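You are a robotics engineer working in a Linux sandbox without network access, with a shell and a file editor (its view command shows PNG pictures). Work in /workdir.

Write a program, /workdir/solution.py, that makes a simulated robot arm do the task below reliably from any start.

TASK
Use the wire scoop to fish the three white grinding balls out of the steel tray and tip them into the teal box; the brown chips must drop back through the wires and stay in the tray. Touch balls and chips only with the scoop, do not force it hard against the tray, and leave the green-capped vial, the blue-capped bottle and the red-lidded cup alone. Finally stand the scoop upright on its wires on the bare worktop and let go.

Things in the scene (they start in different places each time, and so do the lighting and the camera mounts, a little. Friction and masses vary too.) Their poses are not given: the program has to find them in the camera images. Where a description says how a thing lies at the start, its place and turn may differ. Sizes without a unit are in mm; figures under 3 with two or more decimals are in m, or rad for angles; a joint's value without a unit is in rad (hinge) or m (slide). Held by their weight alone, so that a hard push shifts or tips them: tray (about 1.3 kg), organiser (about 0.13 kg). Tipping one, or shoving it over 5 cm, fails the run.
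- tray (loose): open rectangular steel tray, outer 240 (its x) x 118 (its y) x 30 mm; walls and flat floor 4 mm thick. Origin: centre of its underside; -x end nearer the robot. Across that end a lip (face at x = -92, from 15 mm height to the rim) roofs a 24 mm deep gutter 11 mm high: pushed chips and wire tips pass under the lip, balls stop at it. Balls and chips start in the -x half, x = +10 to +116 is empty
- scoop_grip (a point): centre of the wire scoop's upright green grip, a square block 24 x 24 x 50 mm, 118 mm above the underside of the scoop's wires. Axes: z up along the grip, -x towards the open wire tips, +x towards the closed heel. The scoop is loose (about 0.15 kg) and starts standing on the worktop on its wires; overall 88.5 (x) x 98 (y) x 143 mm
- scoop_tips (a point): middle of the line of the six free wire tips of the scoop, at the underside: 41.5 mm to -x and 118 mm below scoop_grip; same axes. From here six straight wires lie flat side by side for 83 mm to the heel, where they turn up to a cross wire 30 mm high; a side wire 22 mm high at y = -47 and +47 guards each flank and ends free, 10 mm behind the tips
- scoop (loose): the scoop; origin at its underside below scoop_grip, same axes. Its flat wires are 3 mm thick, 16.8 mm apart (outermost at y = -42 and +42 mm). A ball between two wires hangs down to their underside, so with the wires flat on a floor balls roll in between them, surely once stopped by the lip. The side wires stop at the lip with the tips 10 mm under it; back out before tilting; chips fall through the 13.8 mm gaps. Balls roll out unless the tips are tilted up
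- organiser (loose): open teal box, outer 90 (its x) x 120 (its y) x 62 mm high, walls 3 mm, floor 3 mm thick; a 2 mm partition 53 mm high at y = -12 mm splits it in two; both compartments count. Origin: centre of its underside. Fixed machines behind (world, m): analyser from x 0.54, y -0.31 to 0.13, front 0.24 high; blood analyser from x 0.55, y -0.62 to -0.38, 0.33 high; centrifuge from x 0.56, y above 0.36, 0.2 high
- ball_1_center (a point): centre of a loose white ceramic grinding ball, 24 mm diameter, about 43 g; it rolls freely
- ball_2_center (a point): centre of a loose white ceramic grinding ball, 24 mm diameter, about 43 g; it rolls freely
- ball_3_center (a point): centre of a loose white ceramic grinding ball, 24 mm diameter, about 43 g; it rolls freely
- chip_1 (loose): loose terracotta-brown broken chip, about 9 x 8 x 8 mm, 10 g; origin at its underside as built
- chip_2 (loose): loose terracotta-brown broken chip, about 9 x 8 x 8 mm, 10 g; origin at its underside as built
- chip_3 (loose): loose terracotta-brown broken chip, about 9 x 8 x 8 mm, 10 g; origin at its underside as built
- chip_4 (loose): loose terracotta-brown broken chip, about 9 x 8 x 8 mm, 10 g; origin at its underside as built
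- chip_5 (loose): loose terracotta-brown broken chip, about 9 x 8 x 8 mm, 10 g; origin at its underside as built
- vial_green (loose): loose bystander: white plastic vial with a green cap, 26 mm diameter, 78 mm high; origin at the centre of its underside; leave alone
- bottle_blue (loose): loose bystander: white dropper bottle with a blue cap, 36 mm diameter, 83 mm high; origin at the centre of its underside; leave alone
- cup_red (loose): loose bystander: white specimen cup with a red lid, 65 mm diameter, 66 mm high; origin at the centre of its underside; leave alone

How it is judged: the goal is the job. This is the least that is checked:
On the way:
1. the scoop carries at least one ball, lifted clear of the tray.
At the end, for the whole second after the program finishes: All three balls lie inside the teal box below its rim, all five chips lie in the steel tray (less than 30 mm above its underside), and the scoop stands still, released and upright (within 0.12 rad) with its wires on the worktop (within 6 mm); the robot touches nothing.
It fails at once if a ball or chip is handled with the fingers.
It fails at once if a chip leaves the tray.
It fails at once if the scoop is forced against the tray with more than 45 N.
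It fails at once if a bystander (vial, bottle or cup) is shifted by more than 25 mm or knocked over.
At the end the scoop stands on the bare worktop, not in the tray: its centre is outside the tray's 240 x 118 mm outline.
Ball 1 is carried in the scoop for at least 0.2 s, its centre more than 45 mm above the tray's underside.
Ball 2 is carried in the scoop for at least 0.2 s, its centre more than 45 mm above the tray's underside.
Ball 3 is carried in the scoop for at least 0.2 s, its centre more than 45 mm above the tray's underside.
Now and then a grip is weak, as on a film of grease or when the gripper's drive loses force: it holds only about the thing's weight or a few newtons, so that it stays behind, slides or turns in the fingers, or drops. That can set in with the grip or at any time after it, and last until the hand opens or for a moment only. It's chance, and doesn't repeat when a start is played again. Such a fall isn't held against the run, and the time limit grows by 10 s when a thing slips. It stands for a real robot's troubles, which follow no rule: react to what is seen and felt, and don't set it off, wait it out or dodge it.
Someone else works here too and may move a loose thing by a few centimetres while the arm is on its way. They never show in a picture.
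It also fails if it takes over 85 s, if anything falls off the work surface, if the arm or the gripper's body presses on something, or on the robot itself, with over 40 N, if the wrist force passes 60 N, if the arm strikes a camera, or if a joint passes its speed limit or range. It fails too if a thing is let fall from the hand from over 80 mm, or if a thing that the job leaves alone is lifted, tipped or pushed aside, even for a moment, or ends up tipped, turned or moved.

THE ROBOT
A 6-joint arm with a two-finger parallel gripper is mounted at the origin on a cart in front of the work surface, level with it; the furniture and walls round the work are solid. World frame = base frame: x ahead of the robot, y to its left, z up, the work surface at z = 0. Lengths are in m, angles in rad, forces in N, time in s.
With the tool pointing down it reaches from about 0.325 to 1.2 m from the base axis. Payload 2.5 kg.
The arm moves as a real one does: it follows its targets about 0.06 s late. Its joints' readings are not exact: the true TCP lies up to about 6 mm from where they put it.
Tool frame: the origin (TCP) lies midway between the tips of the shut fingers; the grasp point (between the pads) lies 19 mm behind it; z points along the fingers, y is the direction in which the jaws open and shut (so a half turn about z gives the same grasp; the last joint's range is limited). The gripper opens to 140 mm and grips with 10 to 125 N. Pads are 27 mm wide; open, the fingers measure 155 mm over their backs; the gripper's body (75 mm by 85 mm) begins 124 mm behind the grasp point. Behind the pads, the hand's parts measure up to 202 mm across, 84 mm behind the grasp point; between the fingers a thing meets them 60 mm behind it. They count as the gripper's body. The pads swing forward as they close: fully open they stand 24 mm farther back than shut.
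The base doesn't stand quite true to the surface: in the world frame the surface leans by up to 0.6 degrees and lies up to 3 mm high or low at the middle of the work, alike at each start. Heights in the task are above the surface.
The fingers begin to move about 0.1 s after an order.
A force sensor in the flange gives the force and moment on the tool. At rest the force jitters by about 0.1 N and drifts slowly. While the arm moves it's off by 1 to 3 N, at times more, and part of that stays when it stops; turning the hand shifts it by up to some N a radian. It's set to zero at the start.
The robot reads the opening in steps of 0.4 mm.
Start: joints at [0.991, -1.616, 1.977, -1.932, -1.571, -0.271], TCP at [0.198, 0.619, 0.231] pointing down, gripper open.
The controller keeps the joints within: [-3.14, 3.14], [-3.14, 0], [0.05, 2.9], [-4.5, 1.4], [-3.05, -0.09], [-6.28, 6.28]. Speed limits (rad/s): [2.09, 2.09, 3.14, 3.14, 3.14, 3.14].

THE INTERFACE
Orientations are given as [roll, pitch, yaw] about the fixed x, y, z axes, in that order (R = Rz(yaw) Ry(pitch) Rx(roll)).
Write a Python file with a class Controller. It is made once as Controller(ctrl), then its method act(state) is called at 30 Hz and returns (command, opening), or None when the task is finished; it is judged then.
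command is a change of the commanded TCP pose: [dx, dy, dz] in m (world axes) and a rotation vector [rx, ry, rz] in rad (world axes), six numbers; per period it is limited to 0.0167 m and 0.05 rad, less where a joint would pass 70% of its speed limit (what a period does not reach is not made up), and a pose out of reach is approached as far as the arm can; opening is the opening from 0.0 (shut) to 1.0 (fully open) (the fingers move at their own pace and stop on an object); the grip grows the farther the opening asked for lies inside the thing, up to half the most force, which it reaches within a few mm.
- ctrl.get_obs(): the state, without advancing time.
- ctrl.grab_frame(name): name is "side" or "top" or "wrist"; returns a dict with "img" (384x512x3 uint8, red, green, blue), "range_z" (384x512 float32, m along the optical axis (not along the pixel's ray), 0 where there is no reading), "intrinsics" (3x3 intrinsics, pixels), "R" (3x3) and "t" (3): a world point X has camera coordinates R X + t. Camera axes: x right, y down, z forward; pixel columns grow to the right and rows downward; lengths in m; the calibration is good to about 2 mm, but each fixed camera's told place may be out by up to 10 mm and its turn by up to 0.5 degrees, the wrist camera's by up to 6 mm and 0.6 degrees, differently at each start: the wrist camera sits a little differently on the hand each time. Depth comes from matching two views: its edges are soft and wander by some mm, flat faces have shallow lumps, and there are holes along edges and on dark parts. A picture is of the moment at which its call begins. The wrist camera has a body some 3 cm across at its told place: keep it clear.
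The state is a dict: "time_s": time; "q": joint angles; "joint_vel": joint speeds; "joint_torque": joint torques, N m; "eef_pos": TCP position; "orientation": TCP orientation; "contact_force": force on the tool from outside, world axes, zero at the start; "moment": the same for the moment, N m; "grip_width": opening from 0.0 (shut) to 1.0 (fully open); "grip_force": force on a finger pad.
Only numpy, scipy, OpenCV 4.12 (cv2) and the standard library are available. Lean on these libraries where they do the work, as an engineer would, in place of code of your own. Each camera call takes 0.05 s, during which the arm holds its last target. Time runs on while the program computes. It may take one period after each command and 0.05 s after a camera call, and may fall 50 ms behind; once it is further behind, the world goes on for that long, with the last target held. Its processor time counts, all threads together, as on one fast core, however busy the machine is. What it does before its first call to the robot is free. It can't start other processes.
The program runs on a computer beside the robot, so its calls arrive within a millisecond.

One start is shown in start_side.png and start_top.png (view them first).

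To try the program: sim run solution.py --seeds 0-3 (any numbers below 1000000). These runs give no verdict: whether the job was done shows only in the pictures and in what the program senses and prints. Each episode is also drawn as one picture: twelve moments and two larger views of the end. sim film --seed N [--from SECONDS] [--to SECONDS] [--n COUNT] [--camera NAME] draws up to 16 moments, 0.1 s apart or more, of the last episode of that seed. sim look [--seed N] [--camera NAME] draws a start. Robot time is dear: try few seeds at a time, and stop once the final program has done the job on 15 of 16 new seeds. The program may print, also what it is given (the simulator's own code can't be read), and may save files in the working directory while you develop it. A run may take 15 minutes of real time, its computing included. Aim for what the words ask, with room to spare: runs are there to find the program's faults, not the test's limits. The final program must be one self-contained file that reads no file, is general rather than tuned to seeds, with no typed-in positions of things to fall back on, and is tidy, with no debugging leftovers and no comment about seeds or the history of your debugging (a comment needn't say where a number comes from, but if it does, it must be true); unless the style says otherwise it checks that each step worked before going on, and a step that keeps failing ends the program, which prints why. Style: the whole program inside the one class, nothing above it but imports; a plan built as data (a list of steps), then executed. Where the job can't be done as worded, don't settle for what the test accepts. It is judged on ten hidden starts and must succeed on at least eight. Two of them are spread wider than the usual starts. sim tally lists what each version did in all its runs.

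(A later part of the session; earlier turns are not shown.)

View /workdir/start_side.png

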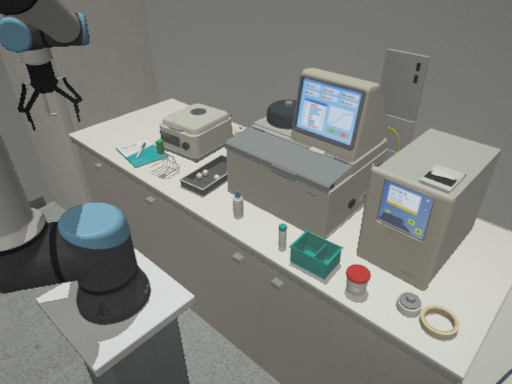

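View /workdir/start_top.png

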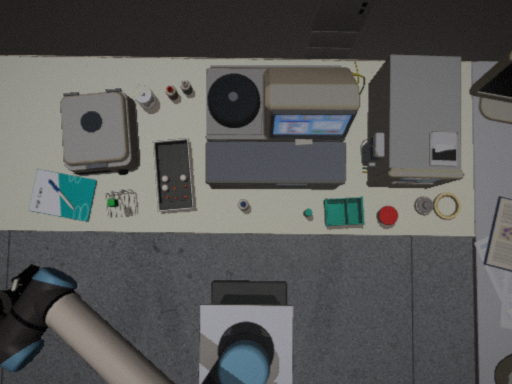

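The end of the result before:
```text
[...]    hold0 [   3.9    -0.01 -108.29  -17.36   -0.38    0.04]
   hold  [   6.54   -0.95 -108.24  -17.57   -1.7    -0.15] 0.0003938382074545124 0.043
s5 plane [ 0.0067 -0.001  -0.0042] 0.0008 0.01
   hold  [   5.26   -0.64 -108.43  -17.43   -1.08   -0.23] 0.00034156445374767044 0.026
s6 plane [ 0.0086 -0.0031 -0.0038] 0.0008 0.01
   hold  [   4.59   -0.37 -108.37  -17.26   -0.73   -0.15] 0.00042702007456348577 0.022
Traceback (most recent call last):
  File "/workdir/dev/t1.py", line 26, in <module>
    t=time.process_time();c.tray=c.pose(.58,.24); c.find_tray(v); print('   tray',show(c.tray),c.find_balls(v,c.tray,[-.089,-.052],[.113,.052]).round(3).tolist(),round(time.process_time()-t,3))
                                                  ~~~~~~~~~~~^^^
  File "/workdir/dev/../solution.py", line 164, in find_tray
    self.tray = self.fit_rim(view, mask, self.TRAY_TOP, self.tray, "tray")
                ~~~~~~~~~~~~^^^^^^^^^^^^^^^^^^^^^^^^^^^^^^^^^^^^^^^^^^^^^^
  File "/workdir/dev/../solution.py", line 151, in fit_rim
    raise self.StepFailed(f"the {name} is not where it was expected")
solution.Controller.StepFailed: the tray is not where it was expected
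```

```bash
cd /workdir; cp solution.py dev/percep.py; cat > dev/rest.py <<'E'

    def look(self):
        """A wrist-camera view; while the scoop is held, also checks how it sits in the hand."""
        tool = self.measured_tool()
        view = self.make_view(self.ctrl.grab_frame("wrist"), tool, -tool[:3, :3] @ self.camera_error)
        if self.holding:
            self.check_hold(view)
        return view

    def check_hold(self, view):
        expected = view["tool"] @ self.hold
        scoop, misfit = self.fit_scoop(view, expected, self.block_points(view), list(range(6)))
        change = self.coords(np.linalg.inv(expected) @ scoop)
        self.note("hold", change, misfit)
        if misfit > 0.0015 or np.abs(change[:3]).max() > 0.004 or np.abs(change[3:]).max() > 0.04:
            raise self.Slipped("the scoop has moved in the fingers")

    def note(self, *args):
        pass

    # -------------------------------------------------------------------- motion

    def measured_tool(self):
        return self.pose(*self.state["eef_pos"], *self.state["orientation"][::-1])

    def scoop_pose(self):
        return self.command @ self.hold

    def tick(self, tool=None):
        """One control period towards a tool pose."""
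        change = np.zeros(6)
        if tool is not None:
            change[:3] = tool[:3, 3] - self.command[:3, 3]
            change[3:] = Rotation.from_matrix(tool[:3, :3] @ self.command[:3, :3].T).as_rotvec()
            self.command = tool
        yield change, self.opening
        if self.holding and self.state["grip_width"] < 0.1:
            raise self.Slipped("the scoop has left the fingers")

    def wait(self, seconds):
        for _ in range(round(seconds / self.DT)):
            yield from self.tick()

    def move(self, *poses, speed=0.35, spin=1.2, ramp=0.4, stop=None):
        """Takes the scoop smoothly through poses; returns True if `stop()` cut the move short."""
        way = np.array([self.coords(T) for T in (self.scoop_pose(), *poses)])
        legs = np.diff(way, axis=0)
        times = np.maximum(np.linalg.norm(legs[:, :3], axis=1) / speed,
                           np.linalg.norm(legs[:, 3:], axis=1) / spin)
        times = np.r_[0, np.cumsum(times + 1e-6)]
        window = np.hanning(round(ramp / self.DT) + 2)
        clock = np.arange(-len(window) + 3, times[-1] / self.DT + len(window) - 1) * self.DT
        path = [np.convolve(np.interp(clock, times, axis), window / window.sum(), "valid") for axis in way.T]
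        release = np.linalg.inv(self.hold)
        for point in np.transpose(path):
            yield from self.tick(self.pose(*point) @ release)
            if stop and stop():
                return True
        return False

    def settle(self):
        """Lets the arm come to rest, and takes over its pose if it could not keep up."""
        yield from self.wait(0.2)
        tool = self.measured_tool()
        if np.abs(tool - self.command).max() > 0.005:
            self.note("lag", tool[:3, 3] - self.command[:3, 3])
            self.command = tool

    def force_guard(self, direction, limit):
        """A test for move(): has the force along a direction risen by `limit` from now?"""
        rest = self.state["contact_force"].copy()
        return lambda: (self.state["contact_force"] - rest) @ direction > limit

    def shifted(self, T, x=0.0, y=0.0, z=0.0):
        return self.pose(x, y, z) @ T

    def tilted(self, T, pitch, pivot_x):
        """A scoop pose with the tips turned up by `pitch` about a point of the wires."""
        return T @ self.pose(pivot_x, pitch=pitch) @ self.pose(-pivot_x)

    def travel(self, goal, **pace):
        """Up, along the lane in front of the machines, and over to a raised goal pose."""
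        here, there = self.coords(self.scoop_pose()), self.coords(goal)
        up = here.copy()
        up[2] = max(here[2], self.TRAVEL_Z)
        way = [up]
        if abs(there[1] - here[1]) > 0.06 or abs(there[3] - here[3]) > 0.6:
            enter, leave = up.copy(), there.copy()
            enter[0] = leave[0] = self.LANE_X
            enter[4:] = there[4:]
            way += [enter, leave]
        yield from self.move(*(self.pose(*p) for p in way), goal, **pace)
        yield from self.settle()

    def touch_down(self, goal):
        """Lowers the scoop until its wires rest on the surface at `goal`."""
        yield from self.move(self.shifted(goal, z=0.003), speed=0.08, ramp=0.3,
                             stop=self.force_guard([0, 0, 1], 8))
        yield from self.wait(0.13)
        touched = yield from self.move(self.shifted(goal, z=-0.003), speed=0.008, ramp=0.1,
                                       stop=self.force_guard([0, 0, 1], 3.5))
        height = self.local(goal, (self.measured_tool() @ self.hold)[:3, 3])[2]
        self.note("touch", touched, height)
        if height > 0.004:
            yield from self.move(self.shifted(self.scoop_pose(), z=0.04), speed=0.1)
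            raise self.StepFailed("the scoop came down on something")
        yield from self.move(self.shifted(goal, z=height + 0.0006), ramp=0.1)
        return height

    def let_go(self):
        self.holding, self.opening = False, self.OPEN
        yield from self.wait(0.6)
        self.hold = self.nominal_hold
        yield from self.move(self.shifted(self.scoop_pose(), z=0.075), speed=0.2)
        yield from self.settle()

    # --------------------------------------------------------------------- steps

    def survey(self):
        """Rough places of the scoop, the tray and the box, from the top camera."""
        yield from self.tick()
        view = self.make_view(self.ctrl.grab_frame("top"), None, 0)
        points, height = view["points"], view["height"]
        near = (points[:, 0] > 0.3) & (np.linalg.norm(points[:, :2], axis=1) < 0.95)
        rim = near & view["grey"] & (height > 0.013) & (height < 0.04)
        x, y, yaw = self.search_rim(points[rim, :2], self.TRAY_TOP, np.linspace(-0.8, 0.8, 21))
        self.tray = self.pose(x, y, 0, yaw)
        rim = near & view["teal"] & (height > 0.025) & (height < 0.07)
        x, y, yaw = self.search_rim(points[rim, :2], self.BOX_TOP, np.linspace(-1.5, 1.5, 26))
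        self.box = self.pose(x, y, 0, yaw)
        self.scoop = self.home = self.pose(*np.median(self.block_points(view), axis=0)[:2])

    def approach_scoop(self):
        yield from self.travel(self.shifted(self.scoop, z=self.TRAVEL_Z), speed=0.42)
        self.camera_error = self.camera_error + self.pad_offset(self.look())

    def take_scoop(self):
        """Closes in on the grip, looking again until it stands between the pads, and grips it."""
        for height in (0.06, 0.06, 0.0, 0.0, 0.0, 0.0):
            self.scoop, misfit = self.find_standing_scoop(self.look())
            error = self.coords(np.linalg.inv(self.scoop_pose()) @ self.scoop)
            self.note("take", self.coords(self.scoop), error, misfit)
            if misfit > 0.0015:
                raise self.StepFailed("the scoop is not standing upright")
            aligned = np.abs(error[:2]).max() < 0.003 and abs(error[3]) < 0.05
            if aligned and abs(error[2]) < 0.003:
                break
            if not aligned and error[2] > -0.05 and np.abs(error[:2]).max() > 0.008:
                yield from self.move(self.shifted(self.scoop_pose(), z=0.06 + error[2]))
            above = 0.0 if np.abs(error[:2]).max() < 0.008 and error[2] > -0.07 else 0.06
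            yield from self.move(self.shifted(self.scoop, z=above), speed=0.2, ramp=0.3)
            yield from self.settle()
        else:
            raise self.StepFailed("the hand could not be lined up with the grip")
        self.opening = 0.0
        yield from self.wait(0.75)
        if not 0.019 < self.state["grip_width"] * 0.14 < 0.027:
            yield from self.let_go()
            raise self.StepFailed("the fingers did not close on the grip")
        view = self.look()
        self.hold = np.linalg.inv(view["tool"]) @ self.find_standing_scoop(view)[0]
        self.holding = True
        self.note("held", self.coords(np.linalg.inv(self.nominal_hold) @ self.hold))
        yield from self.move(self.shifted(self.scoop_pose(), z=0.015), speed=0.08, ramp=0.3)
        yield from self.settle()
        self.look()

    def enter_tray(self):
        """Lowers the scoop onto the empty half of the tray's floor."""
        yield from self.travel(self.tray @ self.pose(self.ENTRY_X, 0, self.TRAVEL_Z))
        for _ in range(3):
            view = self.look()
            self.find_tray(view)
            above = self.tray @ self.pose(self.ENTRY_X, 0, self.TRAY_RIM + 0.012)
            error = self.coords(np.linalg.inv(self.scoop_pose()) @ above)
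            self.note("enter", self.coords(self.tray), error, self.tray_balls(view))
            if np.abs(error[:3]).max() < 0.004:
                break
            yield from self.move(above, speed=0.2)
            yield from self.settle()
        yield from self.move(above, ramp=0.15)
        self.floor = self.TRAY_FLOOR + 0.0006
        self.floor += yield from self.touch_down(self.tray @ self.pose(self.ENTRY_X, 0, self.TRAY_FLOOR))

    def tray_balls(self, view):
        return self.find_balls(view, self.tray, [-0.089, -0.052], [0.113, 0.052])

    def sweep(self):
        """Pushes the wires along the floor until their tips are under the lip."""
        end = self.LIP_X - 0.0085 - self.TIP_X
        for x, speed in ((0.0, 0.06), (end + 0.022, 0.06), (end, 0.03)):
            blocked = yield from self.move(self.tray @ self.pose(x, 0, self.floor), speed=speed, ramp=0.3,
                                           stop=self.force_guard(self.tray[:3, 0], 8))
            yield from self.settle()
            view = self.look()
            self.find_tray(view)
            self.note("sweep", blocked, self.coords(np.linalg.inv(self.tray) @ self.scoop_pose()), self.tray_balls(view),
                      self.state["contact_force"])

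    def lift(self):
        """Backs out from under the lip, tips up, and lets the chips fall through."""
        start = self.scoop_pose()
        eased = self.tilted(self.shifted(start, z=0.001), 0.04, self.HEEL_X)
        back = self.shifted(eased, *(0.018 * self.tray[:3, 0]))
        yield from self.move(eased, back, speed=0.03, spin=0.15, ramp=0.25)
        raised = self.tilted(self.shifted(back, *(0.02 * self.tray[:3, 0] + [0, 0, 0.014])), self.CARRY_TILT - 0.04, self.HEEL_X)
        yield from self.move(raised, speed=0.04, spin=0.25)
        yield from self.move(self.tilted(self.tray @ self.pose(0.02, 0, 0.036), self.CARRY_TILT, self.HEEL_X), speed=0.08)
        yield from self.settle()
        view = self.look()
        self.note("lift", self.tray_balls(view))

    def pour_pose(self, pitch, clearance):
        """Tips over the box, pointing away from the robot, so that the heel is clear of the machines."""
        level = self.box @ self.pose(-0.012 + self.TIP_X, self.pour_y, self.BOX_RIM + clearance, np.pi)
        return self.tilted(level, pitch, self.TIP_X + 0.033)

    def carry(self):
        yield from self.travel(self.pour_pose(self.CARRY_TILT, self.TRAVEL_Z - self.BOX_RIM + 0.01), speed=0.3)

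    def pour(self):
        for _ in range(3):
            view = self.look()
            self.find_box(view)
            p = self.local(self.box, view["points"][view["teal"]])
            partition = p[(np.abs(p[:, :2]) < [0.035, 0.02]).all(1) & (p[:, 2] > 0.045), 1]
            self.pour_y = 0.0036 * np.sign(partition.sum())
            above = self.pour_pose(self.CARRY_TILT, 0.035)
            error = self.coords(np.linalg.inv(self.scoop_pose()) @ above)
            self.note("pour", self.coords(self.box), error, self.pour_y)
            if np.abs(error[:3]).max() < 0.006:
                break
            yield from self.move(above, speed=0.15)
            yield from self.settle()
        yield from self.move(self.pour_pose(0.05, 0.009), speed=0.08, spin=0.4)
        yield from self.move(self.pour_pose(-0.15, 0.009), spin=0.15)
        yield from self.wait(0.8)
        yield from self.move(self.pour_pose(-0.15, 0.02), self.pour_pose(0.0, self.TRAVEL_Z - self.BOX_RIM), speed=0.15)
        yield from self.settle()
        view = self.look()
        self.find_box(view)
        balls = self.find_balls(view, self.box, [-0.04, -0.055], [0.04, 0.055])
        self.note("box", balls)
        if len(balls) < 3:
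            raise self.StepFailed(f"only {len(balls)} balls are in the box")

    def put_down(self):
        yield from self.travel(self.shifted(self.scoop, z=self.TRAVEL_Z))
        view = self.look()
        x, y, _, yaw = self.coords(self.scoop)[:4]
        yield from self.move(self.on_worktop(view, x, y, yaw) @ self.pose(z=0.02), speed=0.15)
        yield from self.touch_down(self.on_worktop(view, x, y, yaw))
        yield from self.let_go()
        self.note("end", self.find_standing_scoop(self.look()))

    # ------------------------------------------------------------------ executor

    OPEN, TRAVEL_Z, LANE_X, ENTRY_X, CARRY_TILT = 0.45, 0.115, 0.45, 0.061, 0.22

    def __init__(self, ctrl):
        cv2.setNumThreads(1)
        self.ctrl = ctrl
        self.state = ctrl.get_obs()
        self.command = self.measured_tool()
        self.nominal_hold = self.hold = self.pose(z=self.GRIP_Z, pitch=np.pi)
        self.holding, self.opening = False, self.OPEN
        self.camera_error = np.zeros(3)
        self.pour_y = 0.0
        self.plan = [self.survey, self.approach_scoop, self.take_scoop, self.enter_tray, self.sweep,
                     self.lift, self.carry, self.pour, self.put_down]
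        self.program = self.execute()

    def execute(self):
        for step in self.plan:
            self.note("STEP", step.__name__)
            try:
                yield from step()
            except self.StepFailed as why:
                print(step.__name__, why)
                yield from ((np.zeros(6), self.opening) for _ in range(45))
                return

    def act(self, state):
        self.state = state
        return next(self.program, None)
E
cat > dev/wrap.py <<'E'


_Base = Controller
class Controller(_Base):
    def __init__(s, ctrl):
        s.frames=[]; s.trace=[]; s.notes=[]
        class P:
            def get_obs(_): return ctrl.get_obs()
            def grab_frame(_, n):
                f=ctrl.grab_frame(n); s.frames.append(dict(f,cam=n,st=s.state,hold=s.hold.copy(),err=s.camera_error.copy(),holding=s.holding,tray=getattr(s,'tray',None),box=getattr(s,'box',None))); return f
        super().__init__(P())
    def note(s,*a):
        def fm(x):
            if isinstance(x,np.ndarray) and x.shape==(6,): return str(np.r_[x[:3]*1000,np.degrees(x[3:])].round(1).tolist())
            if isinstance(x,np.ndarray): return str(x.round(3).tolist())
            if isinstance(x,float): return '%.4f'%x
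            if isinstance(x,tuple): return ' '.join(map(fm,x))
            return str(x)
        s.notes.append('%.2f '%s.state['time_s']+' '.join(map(fm,a)))
    def act(s,st):
        import pickle,traceback,time
        try: r=super().act(st)
        except Exception: print(traceback.format_exc()); r=None
        s.trace.append((st,s.command.copy()))
        if r is None or (st['time_s']>83 and not hasattr(s,'dumped')):
            s.dumped=1
            key='%06d'%int(abs(s.frames[0]['t'][0])*1e7%1e6)
            pickle.dump(dict(frames=s.frames,trace=s.trace,notes=s.notes),open('/workdir/data/r_%s.pkl'%key,'wb'))
            open('/workdir/data/r_%s.txt'%key,'w').write('\n'.join(s.notes)+'\n')
            print('log',key)
        return r
E
cat dev/percep.py dev/rest.py > solution.py
cat > dev/go.sh <<'E'
cd /workdir; cat solution.py dev/wrap.py > dev/logged.py; sim run dev/logged.py --seeds $1
E
bash dev/go.sh 0-2; tail -n 100 data/r_*.txt
```

```text
seed 0: ran (17.55 s)
  peaks (forces smoothed over 0.04 s; joint_speed as a share of its limit): {'wrist_N': 4.85, 'joint_speed': 0.59}
  printed:
    sweep the scoop has moved in the fingers
    log 191517
seed 1: ran (16.15 s)
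  peaks (forces smoothed over 0.04 s; joint_speed as a share of its limit): {'wrist_N': 6.38, 'joint_speed': 0.54}
  printed:
    sweep the scoop has moved in the fingers
    log 197400
seed 2: ran (17.95 s)
  peaks (forces smoothed over 0.04 s; joint_speed as a share of its limit): {'wrist_N': 5.37, 'joint_speed': 0.55}; upsets: ['scoop was moved 19 mm at 4.1 s']
  printed:
    sweep the scoop has moved in the fingers
    log 130589
seed 0 drawn, picture: /workdir/pics/film_12_0.png
seed 1 drawn, picture: /workdir/pics/film_12_1.png
seed 2 drawn, picture: /workdir/pics/film_12_2.png
3 run
==> data/r_130589.txt <==
0.00 STEP survey
0.03 STEP approach_scoop
3.75 STEP take_scoop
3.75 take [466.8, -410.6, 3.2, -11.0, -0.6, -0.3] [-0.7, -7.4, -111.8, -11.0, -0.6, -0.3] 0.0004
4.58 take [483.4, -420.0, 3.3, -11.8, -0.6, -0.3] [17.4, -5.7, -60.1, -0.8, -0.0, 0.0] 0.0003
5.20 take [483.6, -419.5, 3.2, -11.3, -0.6, -0.3] [-0.5, 0.8, -60.1, 0.5, 0.0, 0.0] 0.0004
6.05 take [483.3, -419.2, 3.0, -9.7, -0.6, -0.3] [-0.4, 0.2, -0.2, 1.6, -0.0, 0.0] 0.0003
6.83 held [-0.4, -0.0, -0.3, 0.1, -0.0, 0.0]
7.55 hold [0.7, -0.0, -0.0, -0.2, -0.3, -0.4] 0.0003
7.55 STEP enter_tray
10.97 hold [0.7, -0.3, -0.1, -0.4, -0.4, -0.6] 0.0003
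10.97 enter [563.6, 248.9, -0.5, 0.8, -0.5, 0.1] [-6.5, 1.5, -72.9, 0.8, -0.5, 0.1] [[-0.043, -0.03], [-0.042, 0.002], [-0.009, -0.03]]
11.95 hold [-0.8, -0.1, -0.0, -0.4, 0.4, -0.4] 0.0004
11.95 enter [563.5, 248.3, -0.7, 0.7, -0.5, 0.0] [-0.1, -0.6, -0.3, -0.0, 0.0, -0.0] [[-0.043, -0.03], [-0.042, 0.001], [-0.008, -0.03]]
13.50 touch True -0.0004
13.60 STEP sweep
15.10 hold [-4.3, 0.0, 0.1, -0.3, 1.9, 0.4] 0.0004

==> data/r_191517.txt <==
0.00 STEP survey
0.03 STEP approach_scoop
3.35 STEP take_scoop
3.35 take [456.1, -266.1, 5.0, -5.5, -0.8, -1.0] [2.7, -9.1, -110.0, -5.5, -0.8, -1.0] 0.0004
4.18 take [455.7, -265.8, 4.8, -5.3, -0.7, -1.0] [-1.3, 1.4, -60.3, 0.3, 0.1, -0.0] 0.0004
5.03 take [455.4, -264.9, 4.5, -5.1, -0.7, -1.0] [-0.4, 0.9, -0.3, 0.2, -0.0, 0.0] 0.0004
5.82 held [-0.3, -0.3, -0.3, -0.0, -0.0, 0.0]
6.53 hold [0.9, 0.0, 0.0, 0.4, -0.4, -0.6] 0.0003
6.53 STEP enter_tray
9.42 hold [0.1, 0.0, 0.0, 0.4, -0.0, 0.4] 0.0004
9.42 enter [561.6, 242.7, 1.9, -0.2, -0.6, -0.7] [-5.5, -1.1, -70.4, -0.2, -0.6, -0.7] [[-0.041, 0.034], [-0.041, -0.033], [-0.011, -0.031]]
10.40 hold [-0.8, -0.0, 0.0, 0.8, 0.4, 0.1] 0.0003
10.40 enter [561.1, 243.9, 1.8, 0.3, -0.6, -0.7] [-0.5, 1.7, -0.1, 0.5, -0.0, -0.0] [[-0.041, -0.033], [-0.041, 0.033], [-0.012, -0.031]]
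11.95 touch True -0.0003
12.05 STEP sweep
13.55 hold [-2.2, 0.5, 0.1, 0.2, 1.0, -0.5] 0.0004
13.55 sweep False [0.6, -0.3, 4.0, 0.0, 0.0, -0.0] [[-0.067, -0.037], [-0.044, 0.033], [-0.043, -0.033]] [-11.804, -10.524, -0.972]
14.70 hold [-9.9, -0.2, 0.3, -1.3, 4.4, -0.7] 0.0006

==> data/r_197400.txt <==
0.00 STEP survey
0.03 STEP approach_scoop
2.92 STEP take_scoop
2.92 take [489.9, 400.6, 0.1, -14.9, -0.6, -0.1] [9.9, -9.0, -114.9, -14.9, -0.6, -0.1] 0.0005
3.78 take [489.6, 400.3, -0.1, -14.9, -0.6, -0.1] [-0.9, -0.2, -60.2, -0.1, 0.0, -0.0] 0.0004
4.63 take [489.5, 400.4, -0.3, -14.0, -0.6, -0.2] [-0.1, 0.0, -0.2, 0.9, -0.0, 0.0] 0.0003
5.42 held [-0.1, -0.3, -0.3, -0.4, 0.0, -0.0]
6.13 hold [0.6, 0.1, 0.0, 0.3, -0.3, -0.6] 0.0003
6.13 STEP enter_tray
7.98 hold [-0.4, 0.2, -0.0, 0.5, 0.1, 0.5] 0.0003
7.98 enter [545.8, 241.2, 0.7, 9.7, -0.6, -0.4] [4.8, -15.5, -71.6, 0.6, -0.6, -0.4] [[-0.074, -0.035], [-0.073, 0.032], [-0.043, -0.0]]
9.00 hold [-1.4, 0.1, 0.1, 0.1, 0.6, -0.5] 0.0003
9.00 enter [545.4, 241.0, 0.6, 9.7, -0.7, -0.4] [-0.4, -0.1, -0.1, -0.0, -0.0, -0.0] [[-0.074, -0.035], [-0.073, 0.031], [-0.043, -0.001]]
10.55 touch True -0.0003
10.65 STEP sweep
12.15 hold [-2.4, -0.6, 0.1, -0.0, 1.0, -0.0] 0.0004
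12.15 sweep False [0.8, -0.3, 4.0, -0.3, -0.0, -0.0] [[-0.075, -0.035], [-0.074, 0.031], [-0.044, -0.0]] [-0.439, 10.601, -0.333]
13.30 hold [-8.8, -0.3, 0.4, -0.5, 4.0, 0.5] 0.0006
```

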